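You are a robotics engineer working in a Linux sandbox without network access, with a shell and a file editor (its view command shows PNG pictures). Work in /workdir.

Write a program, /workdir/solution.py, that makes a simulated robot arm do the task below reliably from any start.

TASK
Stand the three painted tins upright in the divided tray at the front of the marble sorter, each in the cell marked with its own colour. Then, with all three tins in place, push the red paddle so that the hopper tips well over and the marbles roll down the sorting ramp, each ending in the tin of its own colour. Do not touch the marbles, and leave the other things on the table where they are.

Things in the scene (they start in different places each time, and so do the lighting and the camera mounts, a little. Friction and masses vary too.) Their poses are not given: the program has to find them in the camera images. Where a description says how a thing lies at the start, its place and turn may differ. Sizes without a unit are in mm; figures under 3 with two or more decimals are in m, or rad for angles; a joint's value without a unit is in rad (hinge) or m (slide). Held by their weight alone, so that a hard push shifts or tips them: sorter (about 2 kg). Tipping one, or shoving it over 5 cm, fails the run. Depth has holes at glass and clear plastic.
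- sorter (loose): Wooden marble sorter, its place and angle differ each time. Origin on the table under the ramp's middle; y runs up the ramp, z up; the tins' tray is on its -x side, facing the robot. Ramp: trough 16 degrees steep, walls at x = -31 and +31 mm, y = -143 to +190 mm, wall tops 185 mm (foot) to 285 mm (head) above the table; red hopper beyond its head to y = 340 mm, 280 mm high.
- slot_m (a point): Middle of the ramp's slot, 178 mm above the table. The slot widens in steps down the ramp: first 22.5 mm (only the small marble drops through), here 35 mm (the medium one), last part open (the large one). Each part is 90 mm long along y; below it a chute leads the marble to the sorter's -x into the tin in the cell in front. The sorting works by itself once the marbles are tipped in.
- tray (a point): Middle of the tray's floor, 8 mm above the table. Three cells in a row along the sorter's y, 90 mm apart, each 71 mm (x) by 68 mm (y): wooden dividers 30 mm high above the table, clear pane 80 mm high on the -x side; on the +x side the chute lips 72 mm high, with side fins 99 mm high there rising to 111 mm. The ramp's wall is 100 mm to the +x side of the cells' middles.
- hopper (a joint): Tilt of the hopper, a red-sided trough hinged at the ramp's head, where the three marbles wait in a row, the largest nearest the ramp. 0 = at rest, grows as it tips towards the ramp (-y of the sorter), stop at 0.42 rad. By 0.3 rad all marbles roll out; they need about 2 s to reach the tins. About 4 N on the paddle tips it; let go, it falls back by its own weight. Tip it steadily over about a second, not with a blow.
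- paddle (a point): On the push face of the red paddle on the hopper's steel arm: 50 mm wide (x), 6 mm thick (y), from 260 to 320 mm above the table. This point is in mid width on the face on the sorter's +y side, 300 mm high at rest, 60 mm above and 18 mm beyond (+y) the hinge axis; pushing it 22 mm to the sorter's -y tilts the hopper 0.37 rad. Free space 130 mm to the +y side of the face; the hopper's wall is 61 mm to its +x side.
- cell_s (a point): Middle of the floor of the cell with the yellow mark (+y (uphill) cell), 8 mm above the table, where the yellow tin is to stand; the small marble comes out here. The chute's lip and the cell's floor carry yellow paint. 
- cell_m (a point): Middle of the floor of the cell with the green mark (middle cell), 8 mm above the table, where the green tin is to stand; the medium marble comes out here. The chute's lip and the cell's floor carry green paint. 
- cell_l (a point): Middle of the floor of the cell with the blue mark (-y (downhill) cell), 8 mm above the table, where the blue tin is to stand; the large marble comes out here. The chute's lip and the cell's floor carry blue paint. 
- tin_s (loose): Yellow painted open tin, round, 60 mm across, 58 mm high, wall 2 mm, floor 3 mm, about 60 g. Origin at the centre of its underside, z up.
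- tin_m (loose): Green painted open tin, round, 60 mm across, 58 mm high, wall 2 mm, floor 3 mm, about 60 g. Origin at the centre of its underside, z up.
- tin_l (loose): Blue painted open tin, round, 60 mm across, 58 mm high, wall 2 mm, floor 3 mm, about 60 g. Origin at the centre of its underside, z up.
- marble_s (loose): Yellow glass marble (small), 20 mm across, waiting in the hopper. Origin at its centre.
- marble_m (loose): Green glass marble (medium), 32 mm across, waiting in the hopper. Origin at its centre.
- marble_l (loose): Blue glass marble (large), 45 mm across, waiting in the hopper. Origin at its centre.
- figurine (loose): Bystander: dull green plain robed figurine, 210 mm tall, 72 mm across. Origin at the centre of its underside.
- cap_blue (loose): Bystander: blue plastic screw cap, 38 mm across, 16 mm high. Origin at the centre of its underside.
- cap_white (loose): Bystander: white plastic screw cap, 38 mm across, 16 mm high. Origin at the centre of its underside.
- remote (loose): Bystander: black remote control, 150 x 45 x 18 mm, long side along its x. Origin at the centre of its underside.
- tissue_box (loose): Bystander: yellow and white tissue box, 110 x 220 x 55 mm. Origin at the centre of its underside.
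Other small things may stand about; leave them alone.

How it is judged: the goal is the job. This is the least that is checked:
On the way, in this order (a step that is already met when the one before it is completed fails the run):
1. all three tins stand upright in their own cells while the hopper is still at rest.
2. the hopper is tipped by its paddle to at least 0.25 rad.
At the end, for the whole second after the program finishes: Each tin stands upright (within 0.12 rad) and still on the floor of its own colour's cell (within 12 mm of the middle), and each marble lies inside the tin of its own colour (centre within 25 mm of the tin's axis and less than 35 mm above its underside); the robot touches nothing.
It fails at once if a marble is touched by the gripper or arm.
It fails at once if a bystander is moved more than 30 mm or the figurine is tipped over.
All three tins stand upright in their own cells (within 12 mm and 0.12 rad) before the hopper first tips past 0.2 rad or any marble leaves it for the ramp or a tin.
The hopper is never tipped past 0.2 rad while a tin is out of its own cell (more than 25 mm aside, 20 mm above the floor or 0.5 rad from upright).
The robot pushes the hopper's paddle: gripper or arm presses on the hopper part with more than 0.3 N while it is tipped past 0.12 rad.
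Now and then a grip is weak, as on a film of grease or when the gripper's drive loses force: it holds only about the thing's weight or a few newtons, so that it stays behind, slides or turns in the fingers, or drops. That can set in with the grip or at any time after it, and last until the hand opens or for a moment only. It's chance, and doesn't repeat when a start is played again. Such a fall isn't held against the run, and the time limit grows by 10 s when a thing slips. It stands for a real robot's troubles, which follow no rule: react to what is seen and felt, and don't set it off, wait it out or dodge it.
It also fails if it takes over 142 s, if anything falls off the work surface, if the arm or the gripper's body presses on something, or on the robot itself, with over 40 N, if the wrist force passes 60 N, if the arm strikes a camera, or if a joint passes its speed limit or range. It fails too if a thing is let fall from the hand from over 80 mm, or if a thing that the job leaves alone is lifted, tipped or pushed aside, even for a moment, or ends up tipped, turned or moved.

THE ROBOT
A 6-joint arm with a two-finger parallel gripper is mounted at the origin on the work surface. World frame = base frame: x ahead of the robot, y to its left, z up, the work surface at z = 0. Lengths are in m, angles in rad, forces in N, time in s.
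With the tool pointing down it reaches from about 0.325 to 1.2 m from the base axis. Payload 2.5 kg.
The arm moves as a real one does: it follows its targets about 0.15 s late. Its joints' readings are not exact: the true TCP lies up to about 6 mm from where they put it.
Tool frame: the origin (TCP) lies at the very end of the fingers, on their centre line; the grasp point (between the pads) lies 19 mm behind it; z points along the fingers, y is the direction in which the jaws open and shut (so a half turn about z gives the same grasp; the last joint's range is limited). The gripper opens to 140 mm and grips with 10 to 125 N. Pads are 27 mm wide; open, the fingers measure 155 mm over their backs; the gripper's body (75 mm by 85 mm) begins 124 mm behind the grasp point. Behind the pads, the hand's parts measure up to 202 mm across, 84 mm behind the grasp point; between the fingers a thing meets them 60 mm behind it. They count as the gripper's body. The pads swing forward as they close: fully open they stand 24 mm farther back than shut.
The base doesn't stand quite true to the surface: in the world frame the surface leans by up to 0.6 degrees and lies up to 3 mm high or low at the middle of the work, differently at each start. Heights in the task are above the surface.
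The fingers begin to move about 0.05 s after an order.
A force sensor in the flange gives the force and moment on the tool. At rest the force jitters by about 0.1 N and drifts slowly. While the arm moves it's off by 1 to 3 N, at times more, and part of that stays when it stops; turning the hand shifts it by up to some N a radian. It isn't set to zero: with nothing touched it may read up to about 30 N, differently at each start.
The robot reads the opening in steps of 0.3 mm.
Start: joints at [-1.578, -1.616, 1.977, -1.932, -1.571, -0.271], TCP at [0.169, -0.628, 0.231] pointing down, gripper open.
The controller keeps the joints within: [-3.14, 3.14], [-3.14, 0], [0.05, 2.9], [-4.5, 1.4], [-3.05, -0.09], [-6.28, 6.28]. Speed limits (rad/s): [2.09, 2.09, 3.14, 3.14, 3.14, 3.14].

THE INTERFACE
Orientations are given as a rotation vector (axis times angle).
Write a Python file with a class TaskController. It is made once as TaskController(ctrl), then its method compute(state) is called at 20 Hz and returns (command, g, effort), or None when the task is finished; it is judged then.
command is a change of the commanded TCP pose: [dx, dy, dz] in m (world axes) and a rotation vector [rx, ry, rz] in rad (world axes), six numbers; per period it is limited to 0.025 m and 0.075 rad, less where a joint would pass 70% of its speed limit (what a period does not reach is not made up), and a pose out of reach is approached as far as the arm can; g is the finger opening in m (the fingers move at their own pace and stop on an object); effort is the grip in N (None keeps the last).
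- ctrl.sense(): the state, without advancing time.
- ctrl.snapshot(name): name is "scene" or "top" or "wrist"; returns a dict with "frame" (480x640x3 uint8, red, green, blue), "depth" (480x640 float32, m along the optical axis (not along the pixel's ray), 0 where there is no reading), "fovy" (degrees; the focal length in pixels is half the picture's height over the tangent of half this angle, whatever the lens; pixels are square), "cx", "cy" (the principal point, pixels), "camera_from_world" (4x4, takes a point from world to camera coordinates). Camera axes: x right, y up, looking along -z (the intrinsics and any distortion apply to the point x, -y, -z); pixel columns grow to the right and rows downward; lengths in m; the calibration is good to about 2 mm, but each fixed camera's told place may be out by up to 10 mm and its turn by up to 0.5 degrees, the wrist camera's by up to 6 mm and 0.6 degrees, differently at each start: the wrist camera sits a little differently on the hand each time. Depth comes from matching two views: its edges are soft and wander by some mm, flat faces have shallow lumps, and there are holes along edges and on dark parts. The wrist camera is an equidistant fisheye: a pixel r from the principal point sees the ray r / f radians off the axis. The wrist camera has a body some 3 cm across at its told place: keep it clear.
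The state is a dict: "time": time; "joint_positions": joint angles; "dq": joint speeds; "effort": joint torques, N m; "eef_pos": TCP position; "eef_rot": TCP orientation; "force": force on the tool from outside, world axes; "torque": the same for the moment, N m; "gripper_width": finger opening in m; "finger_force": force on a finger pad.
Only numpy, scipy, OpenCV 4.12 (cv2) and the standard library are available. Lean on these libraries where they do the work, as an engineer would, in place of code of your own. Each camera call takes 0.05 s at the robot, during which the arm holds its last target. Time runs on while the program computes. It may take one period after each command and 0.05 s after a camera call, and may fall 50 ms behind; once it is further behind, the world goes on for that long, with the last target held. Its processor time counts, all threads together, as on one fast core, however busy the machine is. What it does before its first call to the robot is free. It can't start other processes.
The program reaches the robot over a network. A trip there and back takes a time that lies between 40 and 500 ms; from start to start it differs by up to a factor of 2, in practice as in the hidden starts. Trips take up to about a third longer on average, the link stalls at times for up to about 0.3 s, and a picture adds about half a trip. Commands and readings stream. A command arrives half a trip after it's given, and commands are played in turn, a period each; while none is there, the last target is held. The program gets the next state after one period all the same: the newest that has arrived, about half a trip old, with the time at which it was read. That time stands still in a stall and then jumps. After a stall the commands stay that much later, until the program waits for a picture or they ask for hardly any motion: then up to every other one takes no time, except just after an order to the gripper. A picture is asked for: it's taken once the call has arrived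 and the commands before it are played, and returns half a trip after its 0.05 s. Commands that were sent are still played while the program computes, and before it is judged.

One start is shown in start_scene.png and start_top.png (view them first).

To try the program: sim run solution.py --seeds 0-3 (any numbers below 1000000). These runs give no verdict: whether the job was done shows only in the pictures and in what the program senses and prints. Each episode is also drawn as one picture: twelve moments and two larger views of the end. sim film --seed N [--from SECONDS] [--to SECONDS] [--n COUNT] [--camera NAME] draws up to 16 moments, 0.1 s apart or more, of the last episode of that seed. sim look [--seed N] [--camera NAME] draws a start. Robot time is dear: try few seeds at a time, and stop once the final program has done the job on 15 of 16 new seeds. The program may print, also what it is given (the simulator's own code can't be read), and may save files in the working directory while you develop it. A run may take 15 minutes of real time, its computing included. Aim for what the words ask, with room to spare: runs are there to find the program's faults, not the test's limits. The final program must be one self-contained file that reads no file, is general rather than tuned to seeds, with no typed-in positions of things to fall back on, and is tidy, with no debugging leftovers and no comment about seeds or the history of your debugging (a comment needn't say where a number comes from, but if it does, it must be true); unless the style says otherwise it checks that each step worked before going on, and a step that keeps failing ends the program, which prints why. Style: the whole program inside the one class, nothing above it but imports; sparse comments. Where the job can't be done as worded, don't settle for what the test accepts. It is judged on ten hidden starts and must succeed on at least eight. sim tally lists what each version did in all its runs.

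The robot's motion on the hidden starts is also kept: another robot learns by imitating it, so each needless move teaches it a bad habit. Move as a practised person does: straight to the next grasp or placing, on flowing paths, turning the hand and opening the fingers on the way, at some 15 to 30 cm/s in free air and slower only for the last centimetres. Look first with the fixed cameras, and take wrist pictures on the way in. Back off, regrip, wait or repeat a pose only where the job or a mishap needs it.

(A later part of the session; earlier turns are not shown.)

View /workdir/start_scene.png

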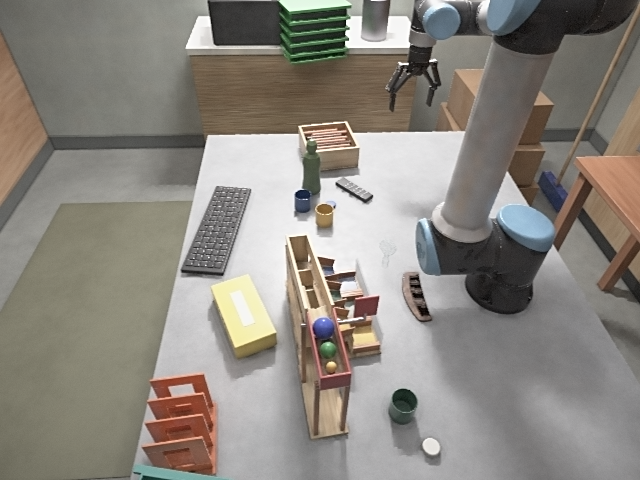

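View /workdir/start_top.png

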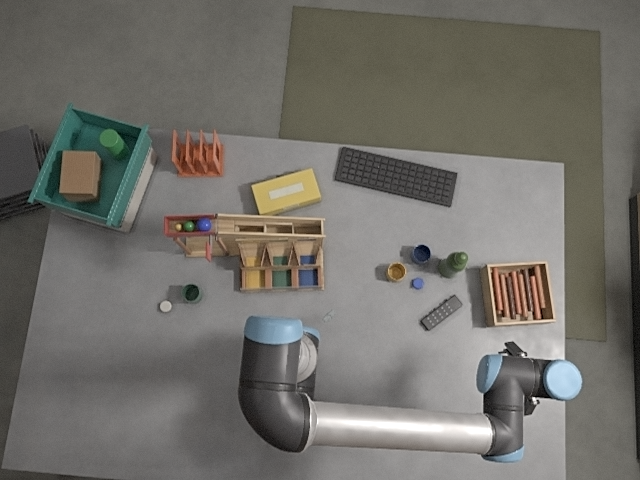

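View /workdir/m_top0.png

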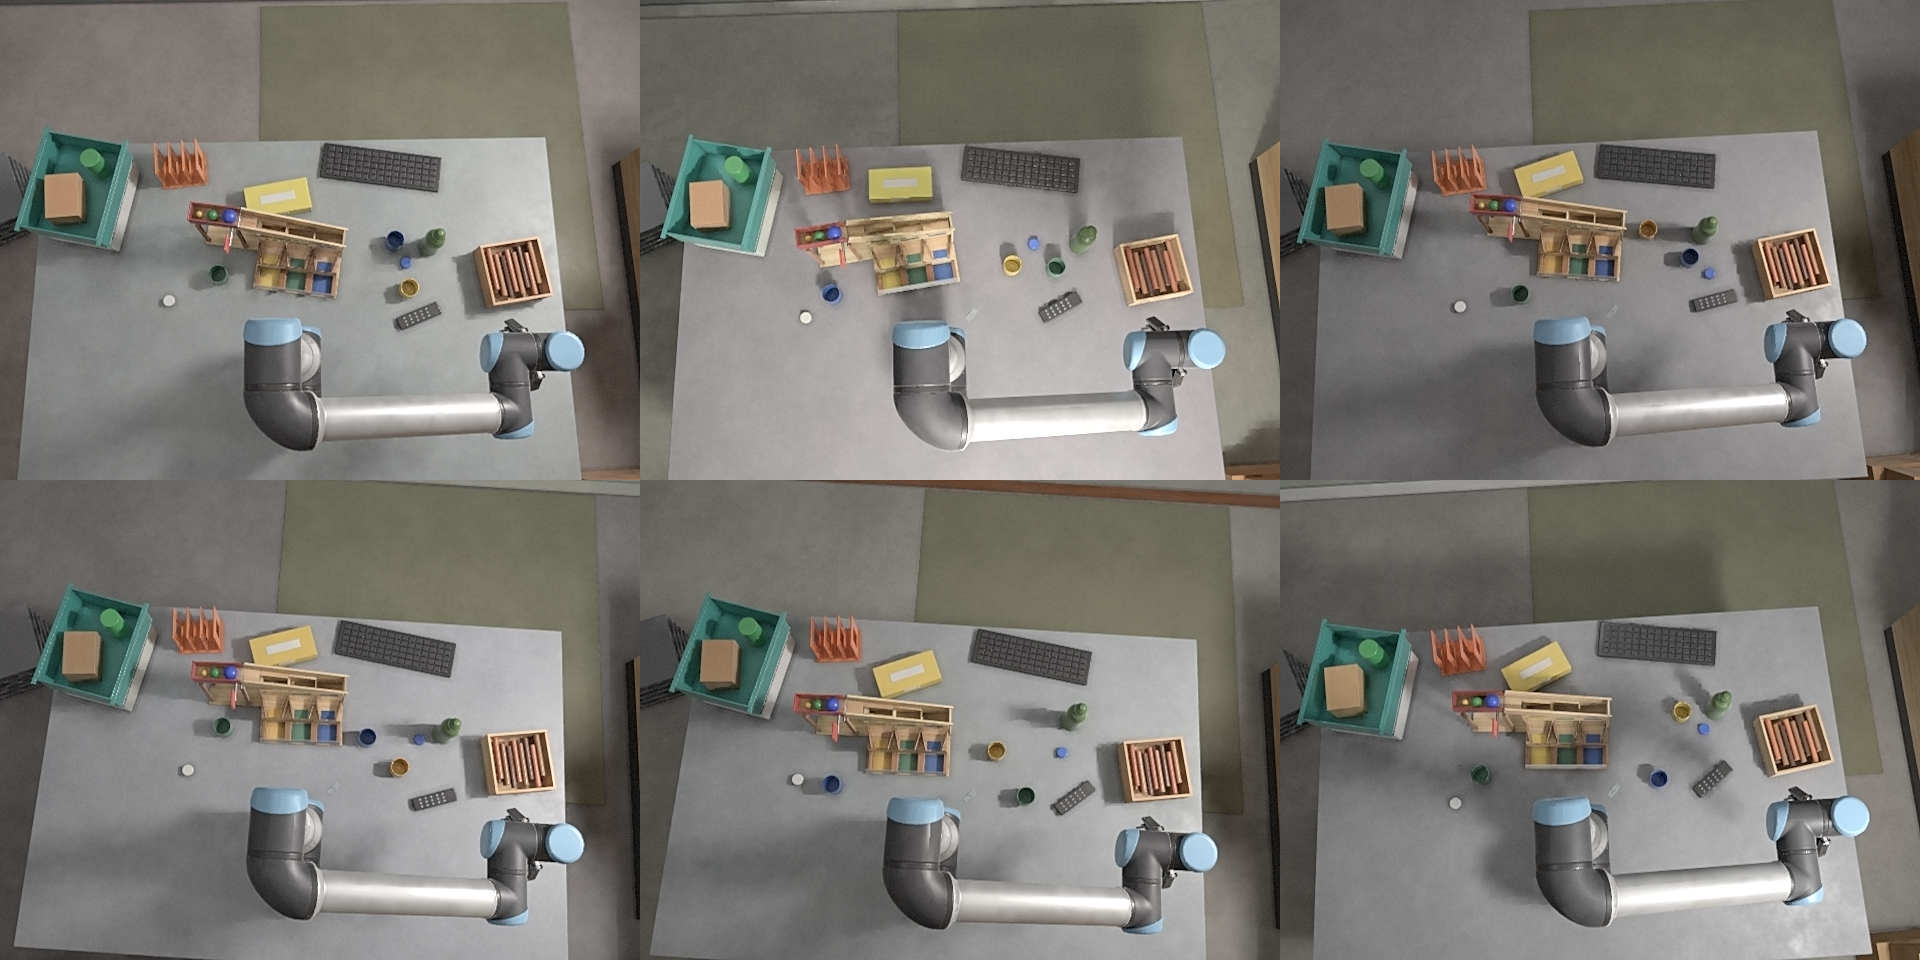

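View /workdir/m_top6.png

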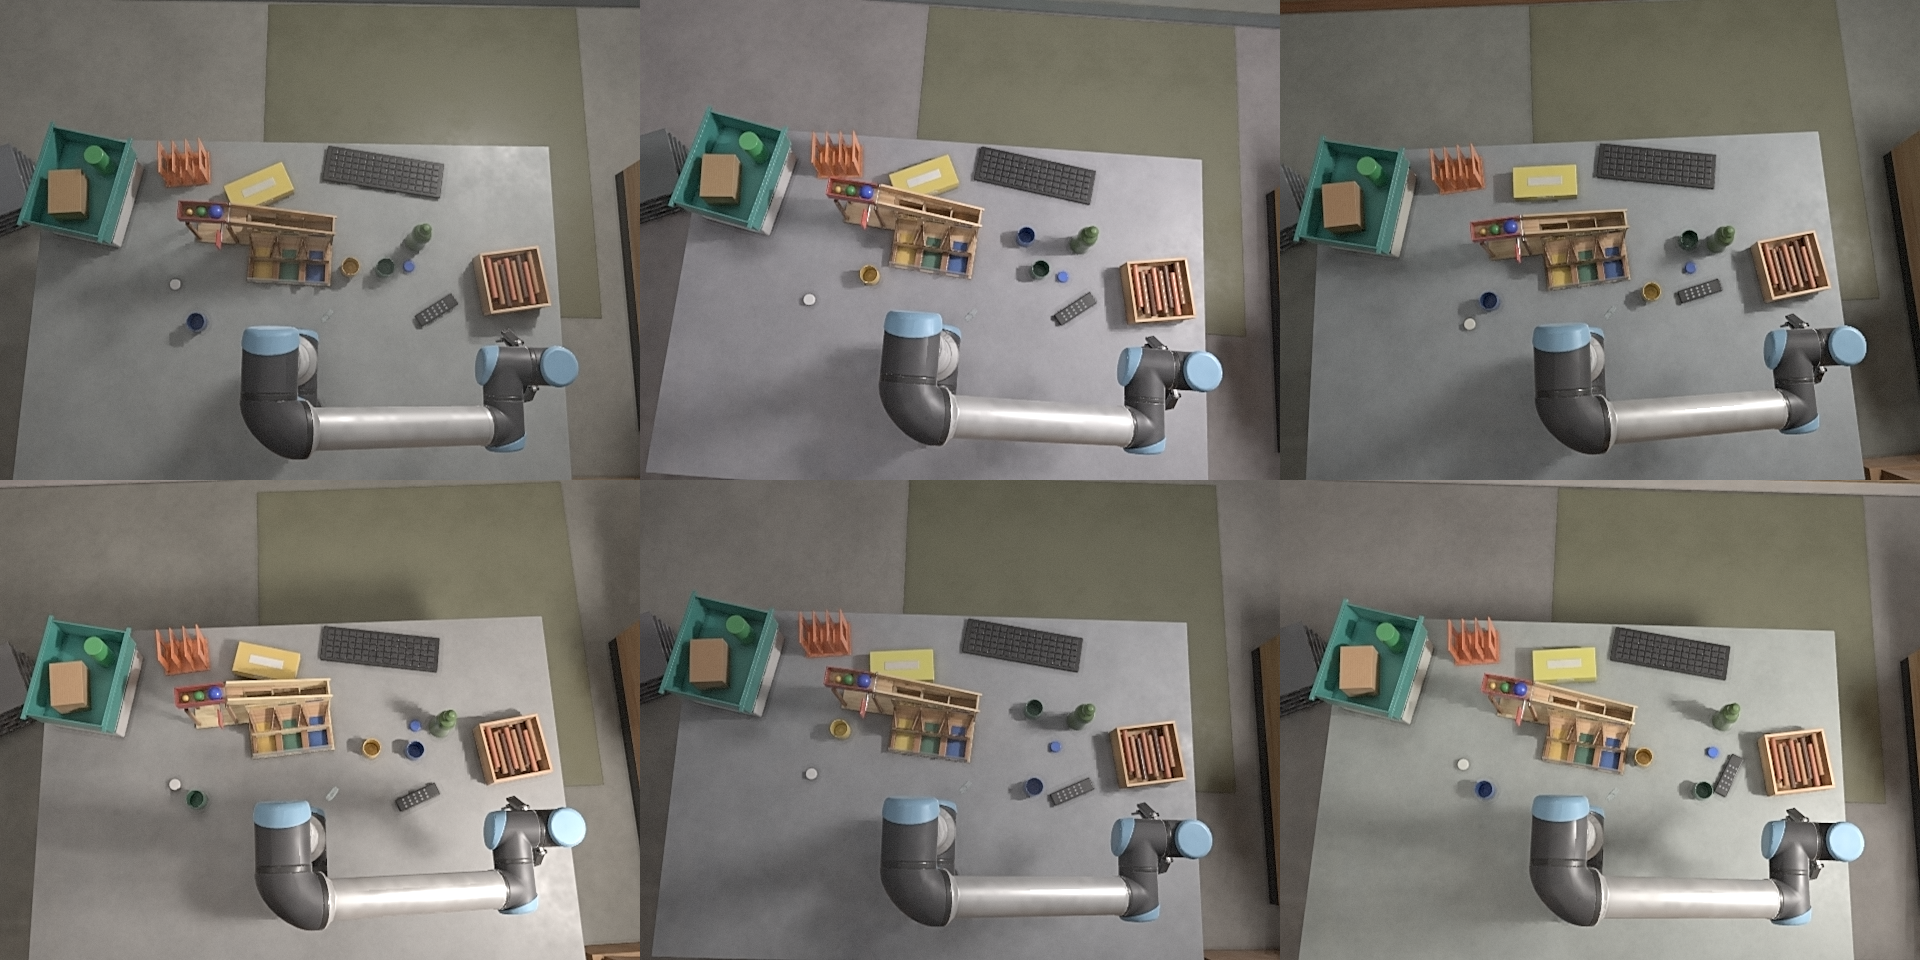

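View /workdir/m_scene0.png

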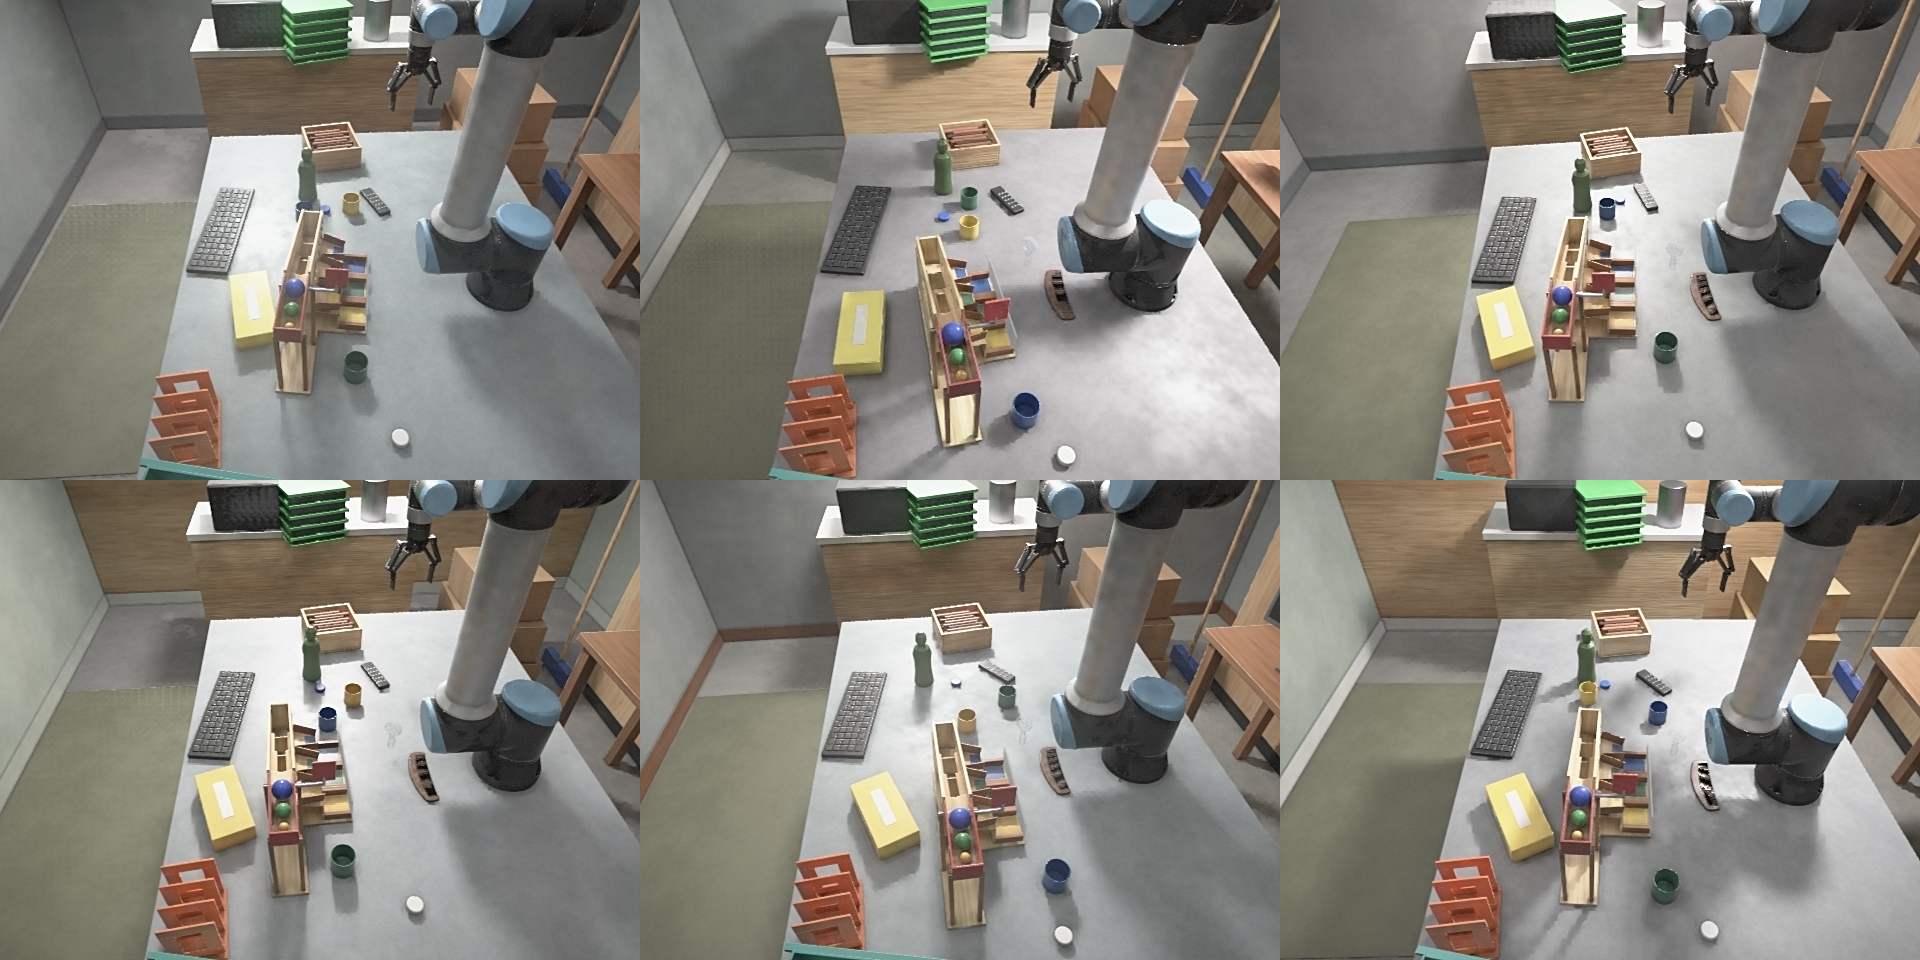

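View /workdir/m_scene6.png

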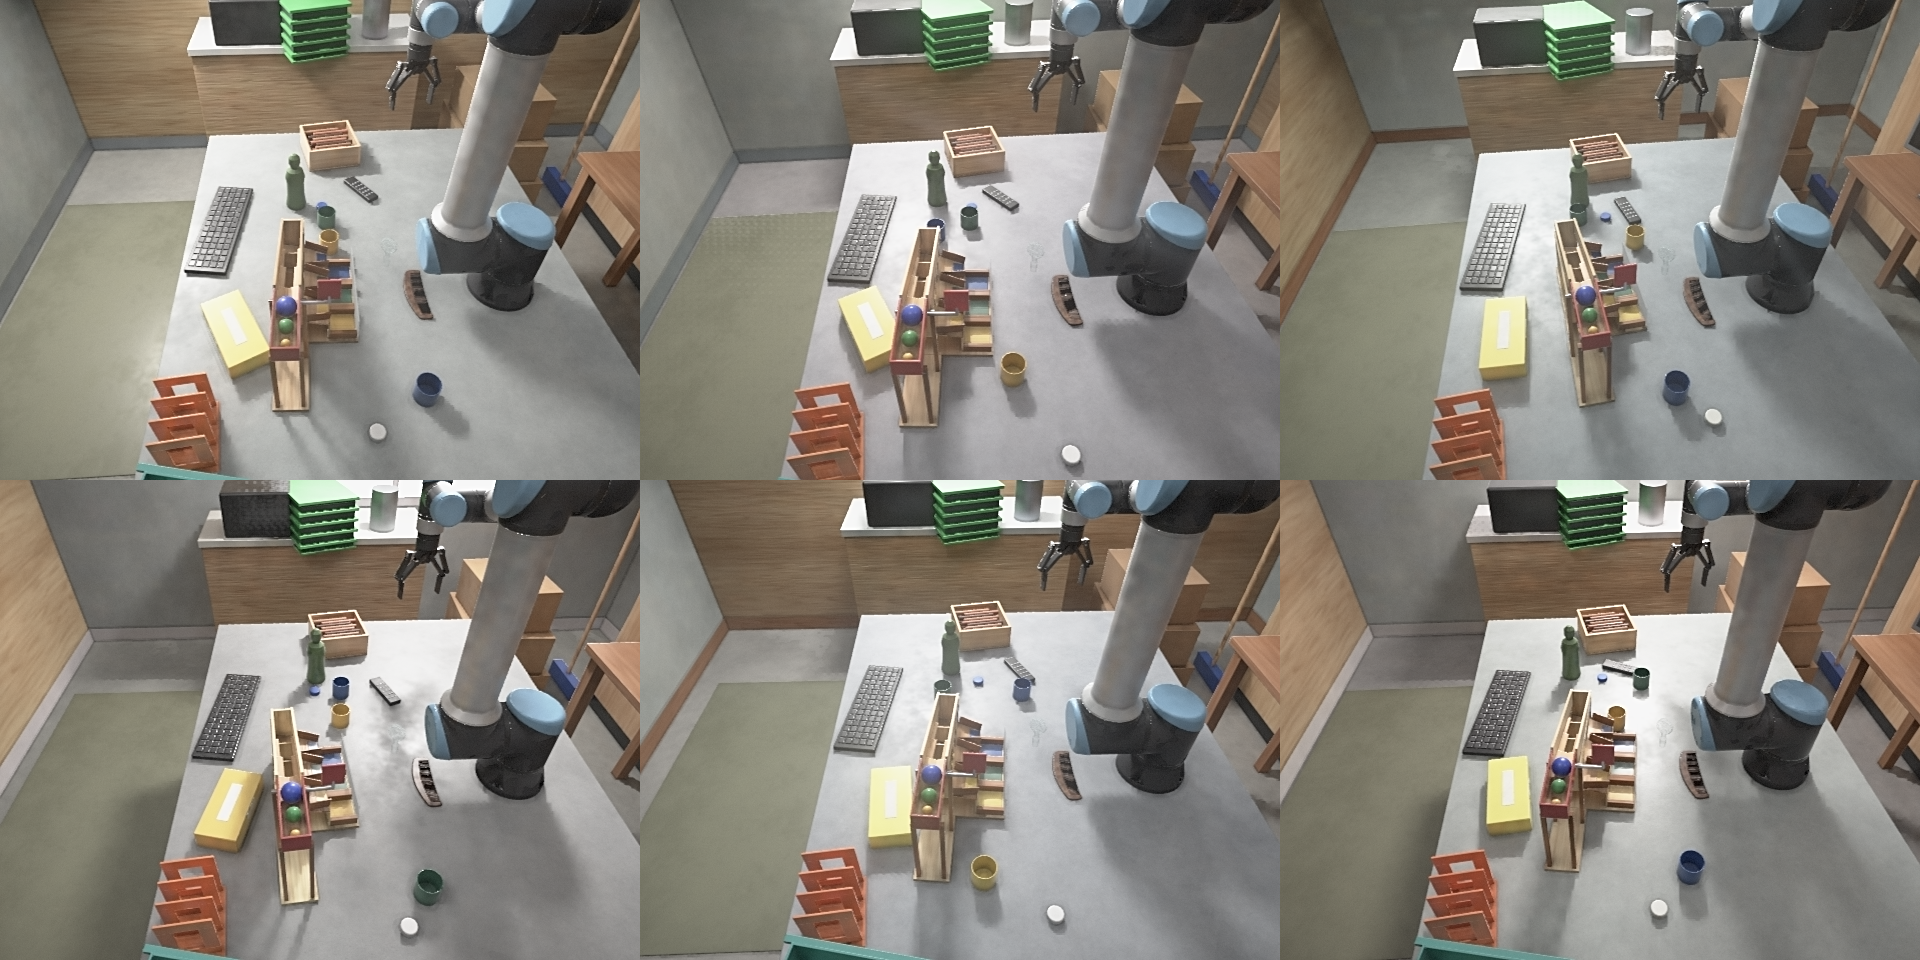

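```bash
cd /workdir; cat > u.py <<'E'
import pickle,cv2,numpy as np
def load(i): return pickle.load(open(f'data/s{i}.pkl','rb'))
def rays(s,fish=False):
    f=240/np.tan(np.radians(s['fovy'])/2)
    v,u=np.mgrid[:480,:640]
    x=(u-s['cx'])/f;y=(v-s['cy'])/f
    if fish:
        r=np.hypot(x,y)+1e-9;k=np.tan(r)/r;x=x*k;y=y*k
    return np.dstack([x,-y,-np.ones_like(x)])
def cloud(s,fish=False):
    T=np.linalg.inv(s['camera_from_world'])
    return (rays(s,fish)*s['depth'][...,None])@T[:3,:3].T+T[:3,3]
def hcol(z,lo,hi,valid):
    c=cv2.applyColorMap(np.uint8(np.clip((z-lo)/(hi-lo),0,1)*255),cv2.COLORMAP_TURBO);c[~valid]=0;return c
E
python3 -c "
from u import *
d=load(0);s=d['top'];P=cloud(s)
a=s['frame'][170:350,150:470,::-1];b=hcol(P[...,2],-.02,.3,s['depth']>0)[170:350,150:470]
cv2.imwrite('a.png',cv2.resize(np.vstack([a,b]),None,fx=4,fy=4,interpolation=cv2.INTER_NEAREST))
s=d['scene'];P=cloud(s)
a=s['frame'][140:460,220:460,::-1];b=hcol(P[...,2],-.02,.3,s['depth']>0)[140:460,220:460]
cv2.imwrite('b.png',cv2.resize(np.hstack([a,b]),None,fx=3.5,fy=3.5,interpolation=cv2.INTER_NEAREST))
s=d['wrist'];P=cloud(s,1)
cv2.imwrite('c.png',np.hstack([s['frame'][...,::-1],hcol(P[...,2],-.02,.3,s['depth']>0)]))
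from scipy.spatial.transform import Rotation as R
T=np.eye(4);T[:3,:3]=R.from_rotvec(d['st']['eef_rot']).as_matrix();T[:3,3]=d['st']['eef_pos']
print(T,np.linalg.inv(T)@np.linalg.inv(s['camera_from_world']))
"
```

View /workdir/a.png

View /workdir/b.png

View /workdir/c.png

```text
[[ 2.60766133e-01 -9.65402001e-01 -2.71210802e-06  1.69475485e-01]
 [-9.65402001e-01 -2.60766133e-01  1.73473246e-05 -6.27517053e-01]
 [-1.74543678e-05 -1.90532025e-06 -1.00000000e+00  2.31202182e-01]
 [ 0.00000000e+00  0.00000000e+00  0.00000000e+00  1.00000000e+00]] [[-3.48802546e-04  9.72196756e-01  2.34165213e-01  7.78746263e-02]
 [ 9.99999712e-01  1.81434568e-04  7.36285059e-04 -1.17961057e-02]
 [ 6.73328281e-04  2.34165402e-01 -9.72196539e-01 -2.24754413e-01]
 [ 0.00000000e+00  0.00000000e+00  0.00000000e+00  1.00000000e+00]]
```

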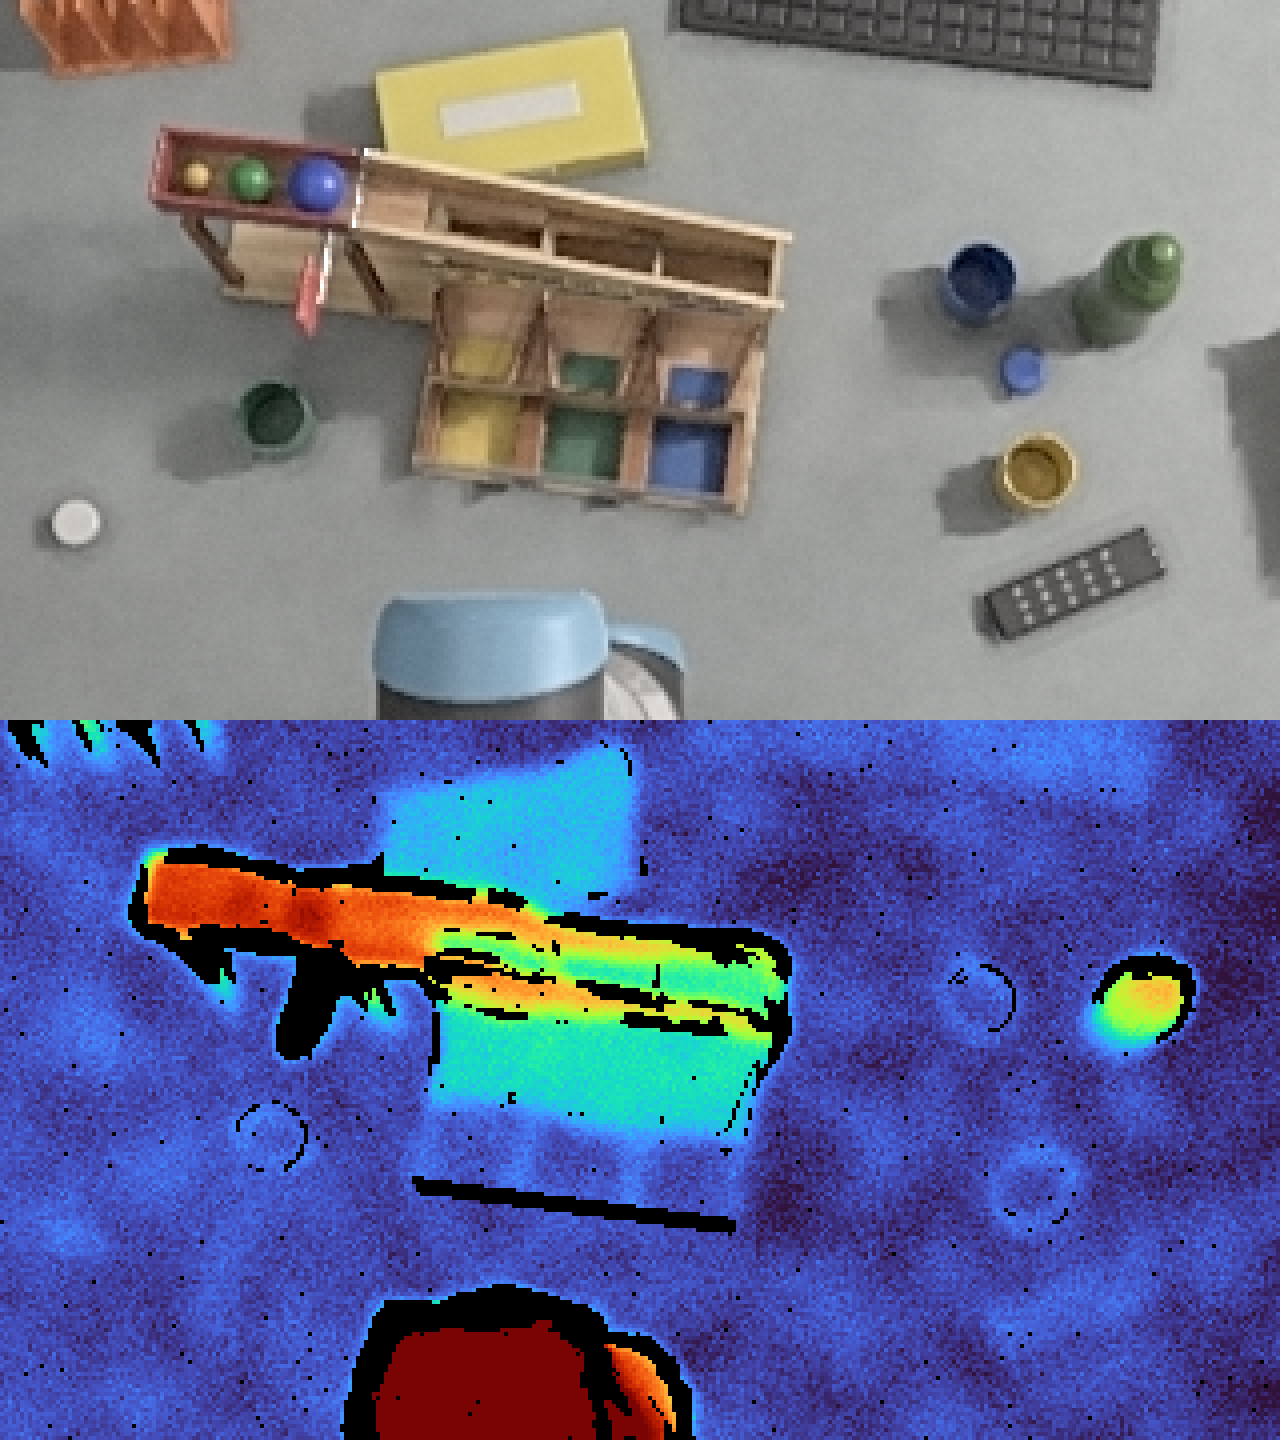

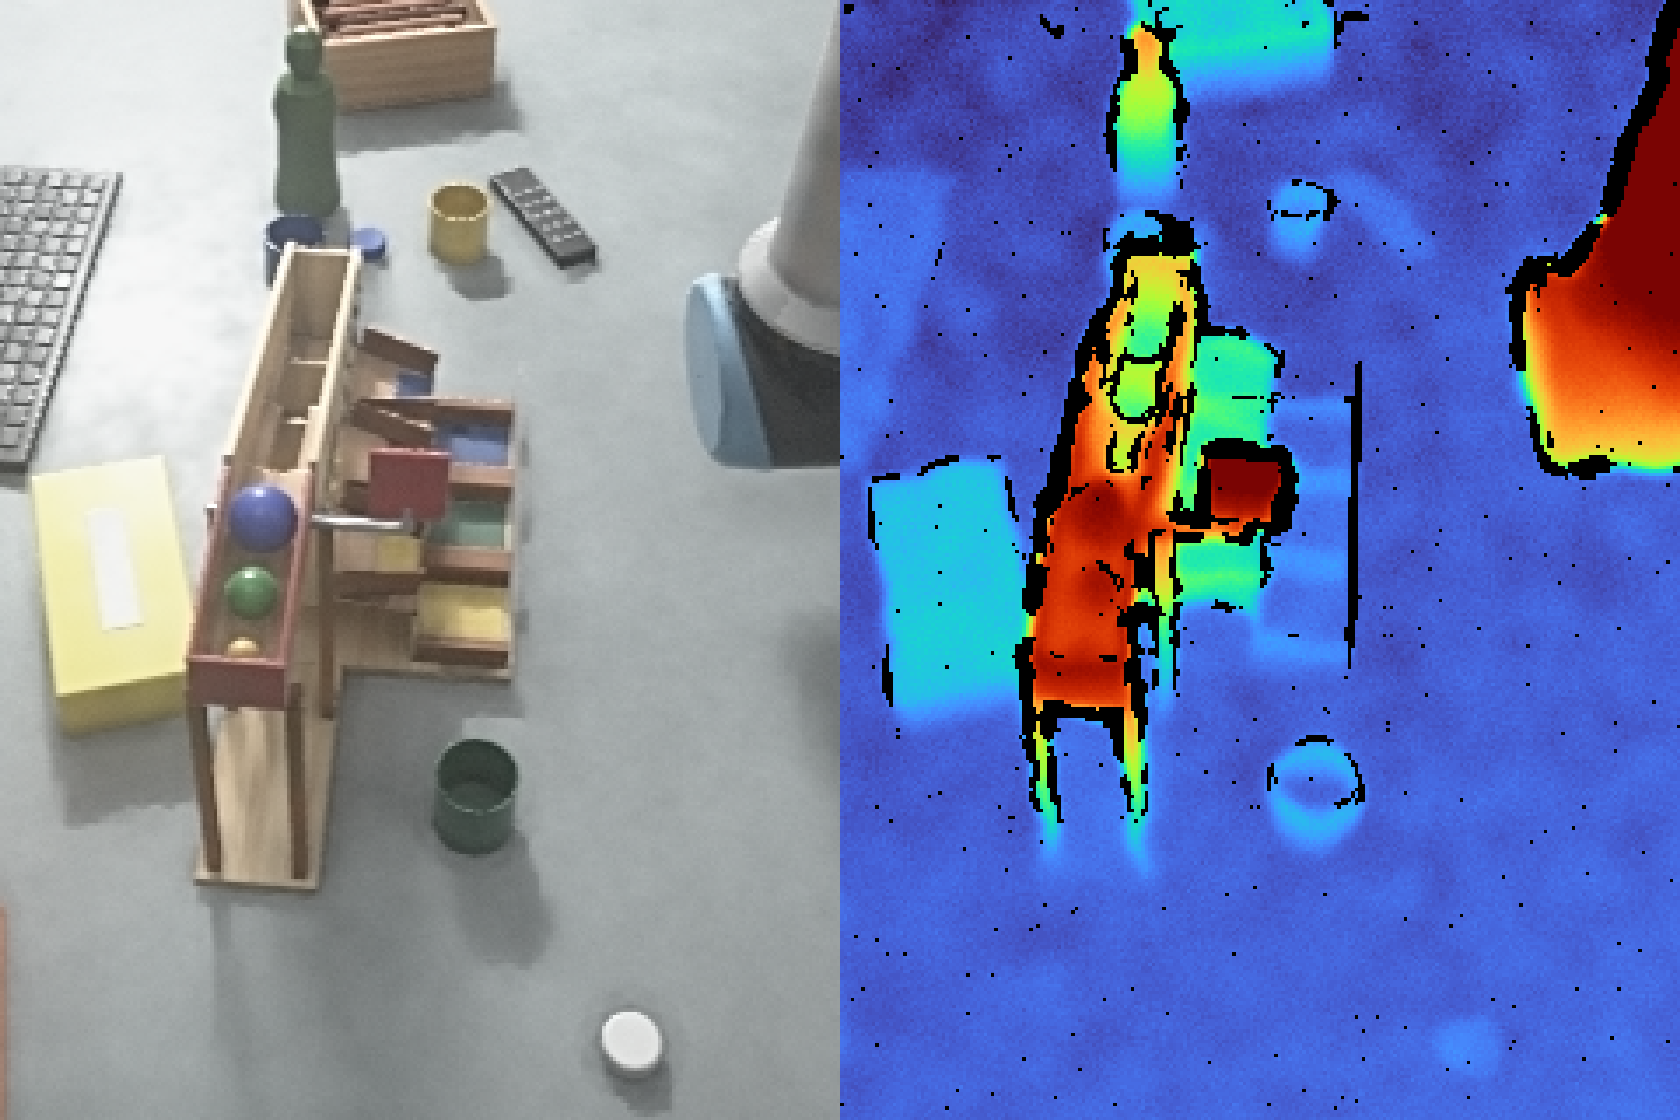

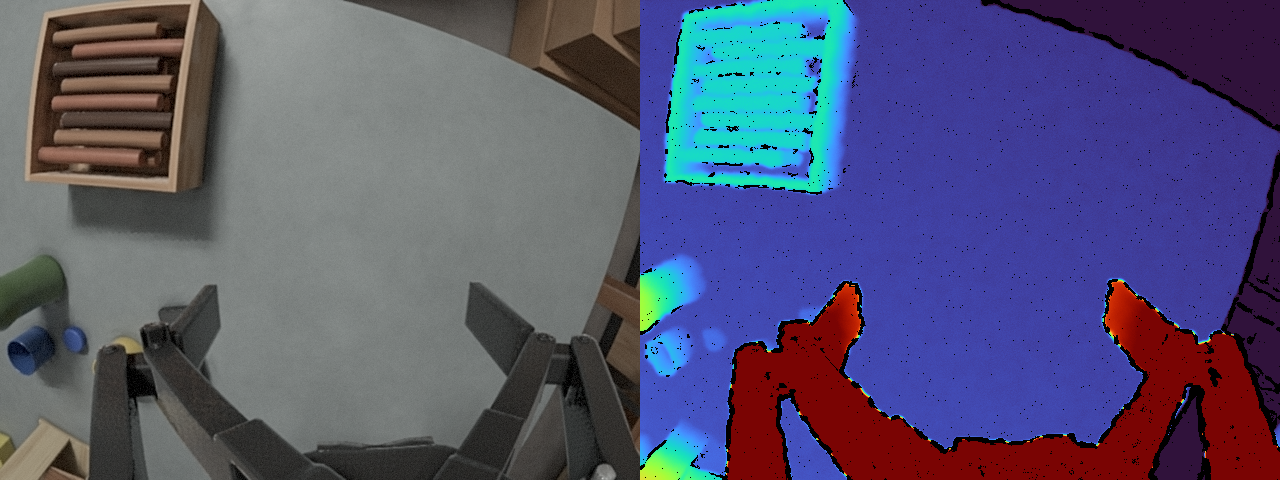

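```bash
cd /workdir; cat > t1.py <<'E'
from u import *
from scipy.spatial.transform import Rotation as R
def fk(q):
    d=[.1807,0,0,.17415,.11985,.11655];a=[0,-.6127,-.57155,0,0,0];al=[np.pi/2,0,0,np.pi/2,-np.pi/2,0]
    T=np.diag([-1.,-1,1,1])
    for i in range(6):
        c,s=np.cos(q[i]),np.sin(q[i]);ca,sa=np.cos(al[i]),np.sin(al[i])
        T=T@np.array([[c,-s*ca,s*sa,a[i]*c],[s,c*ca,-c*sa,a[i]*s],[0,sa,ca,d[i]],[0,0,0,1]]);print(T[:3,3].round(4))
    return T
print(fk(load(0)['st']['joint_positions']).round(3))
ims=[]
for i in range(12):
    d=load(i);s=d['wrist']
    T=np.eye(4);T[:3,:3]=R.from_rotvec(d['st']['eef_rot']).as_matrix();T[:3,3]=d['st']['eef_pos']
    print((np.linalg.inv(T)@np.linalg.inv(s['camera_from_world']))[:3,2:].T.ravel().round(4),s['cx'],s['cy'],s['fovy'])
    f=s['frame'];ims.append(np.hstack([f[260:400,130:250],f[260:400,450:570]]))
cv2.imwrite('a.png',cv2.resize(np.vstack([np.hstack(ims[k:k+3]) for k in (0,3,6,9)])[...,::-1],None,fx=2.5,fy=2.5,interpolation=cv2.INTER_CUBIC))
ims=[]
for i in range(12):
    s=load(i)['top'];f=s['frame'].astype(np.float32)
    med=np.median(f[200:330,100:470].reshape(-1,3),0);f=f/med
    c=f/f.sum(2,keepdims=True)
    ims.append(np.clip((c-1/3)*700+128,0,255).astype(np.uint8)[170:350,140:480])
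cv2.imwrite('b.png',cv2.resize(np.vstack([np.hstack(ims[k:k+3]) for k in (0,3,6,9)])[...,::-1],None,fx=1.8,fy=1.8))
E
python3 t1.py
```

View /workdir/a.png

View /workdir/b.png

```text
[0.     0.     0.1807]
[2.000e-04 2.790e-02 7.928e-01]
[-0.0037 -0.5068  0.5908]
[ 0.1705 -0.5081  0.5908]
[ 0.1696 -0.6279  0.5908]
[ 0.1696 -0.6279  0.4743]
[[-0.965 -0.261 -0.     0.17 ]
 [-0.261  0.965  0.    -0.628]
 [-0.     0.    -1.     0.474]
 [ 0.     0.     0.     1.   ]]
[ 2.342e-01  7.000e-04 -9.722e-01  7.790e-02 -1.180e-02 -2.248e-01] 320.9687415336429 245.98399722154159 63.10589422129176
[ 2.342e-01  7.000e-04 -9.722e-01  7.790e-02 -1.180e-02 -2.247e-01] 320.9687415336429 245.98399722154159 63.10589422129176
[ 2.342e-01  7.000e-04 -9.722e-01  7.790e-02 -1.180e-02 -2.248e-01] 320.9687415336429 245.98399722154159 63.10589422129176
[ 2.342e-01  7.000e-04 -9.722e-01  7.790e-02 -1.180e-02 -2.247e-01] 320.9687415336429 245.98399722154159 63.10589422129176
[ 2.342e-01  7.000e-04 -9.722e-01  7.790e-02 -1.180e-02 -2.248e-01] 320.9687415336429 245.98399722154159 63.10589422129176
[ 2.342e-01  7.000e-04 -9.722e-01  7.790e-02 -1.180e-02 -2.247e-01] 320.9687415336429 245.98399722154159 63.10589422129176
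[ 2.342e-01  7.000e-04 -9.722e-01  7.790e-02 -1.180e-02 -2.247e-01] 320.9687415336429 245.98399722154159 63.10589422129176
[ 2.342e-01  7.000e-04 -9.722e-01  7.790e-02 -1.180e-02 -2.247e-01] 320.9687415336429 245.98399722154159 63.10589422129176
[ 2.342e-01  7.000e-04 -9.722e-01  7.790e-02 -1.180e-02 -2.247e-01] 320.9687415336429 245.98399722154159 63.10589422129176
[ 2.341e-01  7.000e-04 -9.722e-01  7.790e-02 -1.180e-02 -2.248e-01] 320.9687415336429 245.98399722154159 63.10589422129176
[ 2.342e-01  7.000e-04 -9.722e-01  7.790e-02 -1.180e-02 -2.248e-01] 320.9687415336429 245.98399722154159 63.10589422129176
[ 2.342e-01  7.000e-04 -9.722e-01  7.790e-02 -1.180e-02 -2.247e-01] 320.9687415336429 245.98399722154159 63.10589422129176
/workdir/t1.py:22: RuntimeWarning: invalid value encountered in divide
  c=f/f.sum(2,keepdims=True)
/workdir/t1.py:23: RuntimeWarning: invalid value encountered in cast
  ims.append(np.clip((c-1/3)*700+128,0,255).astype(np.uint8)[170:350,140:480])
```

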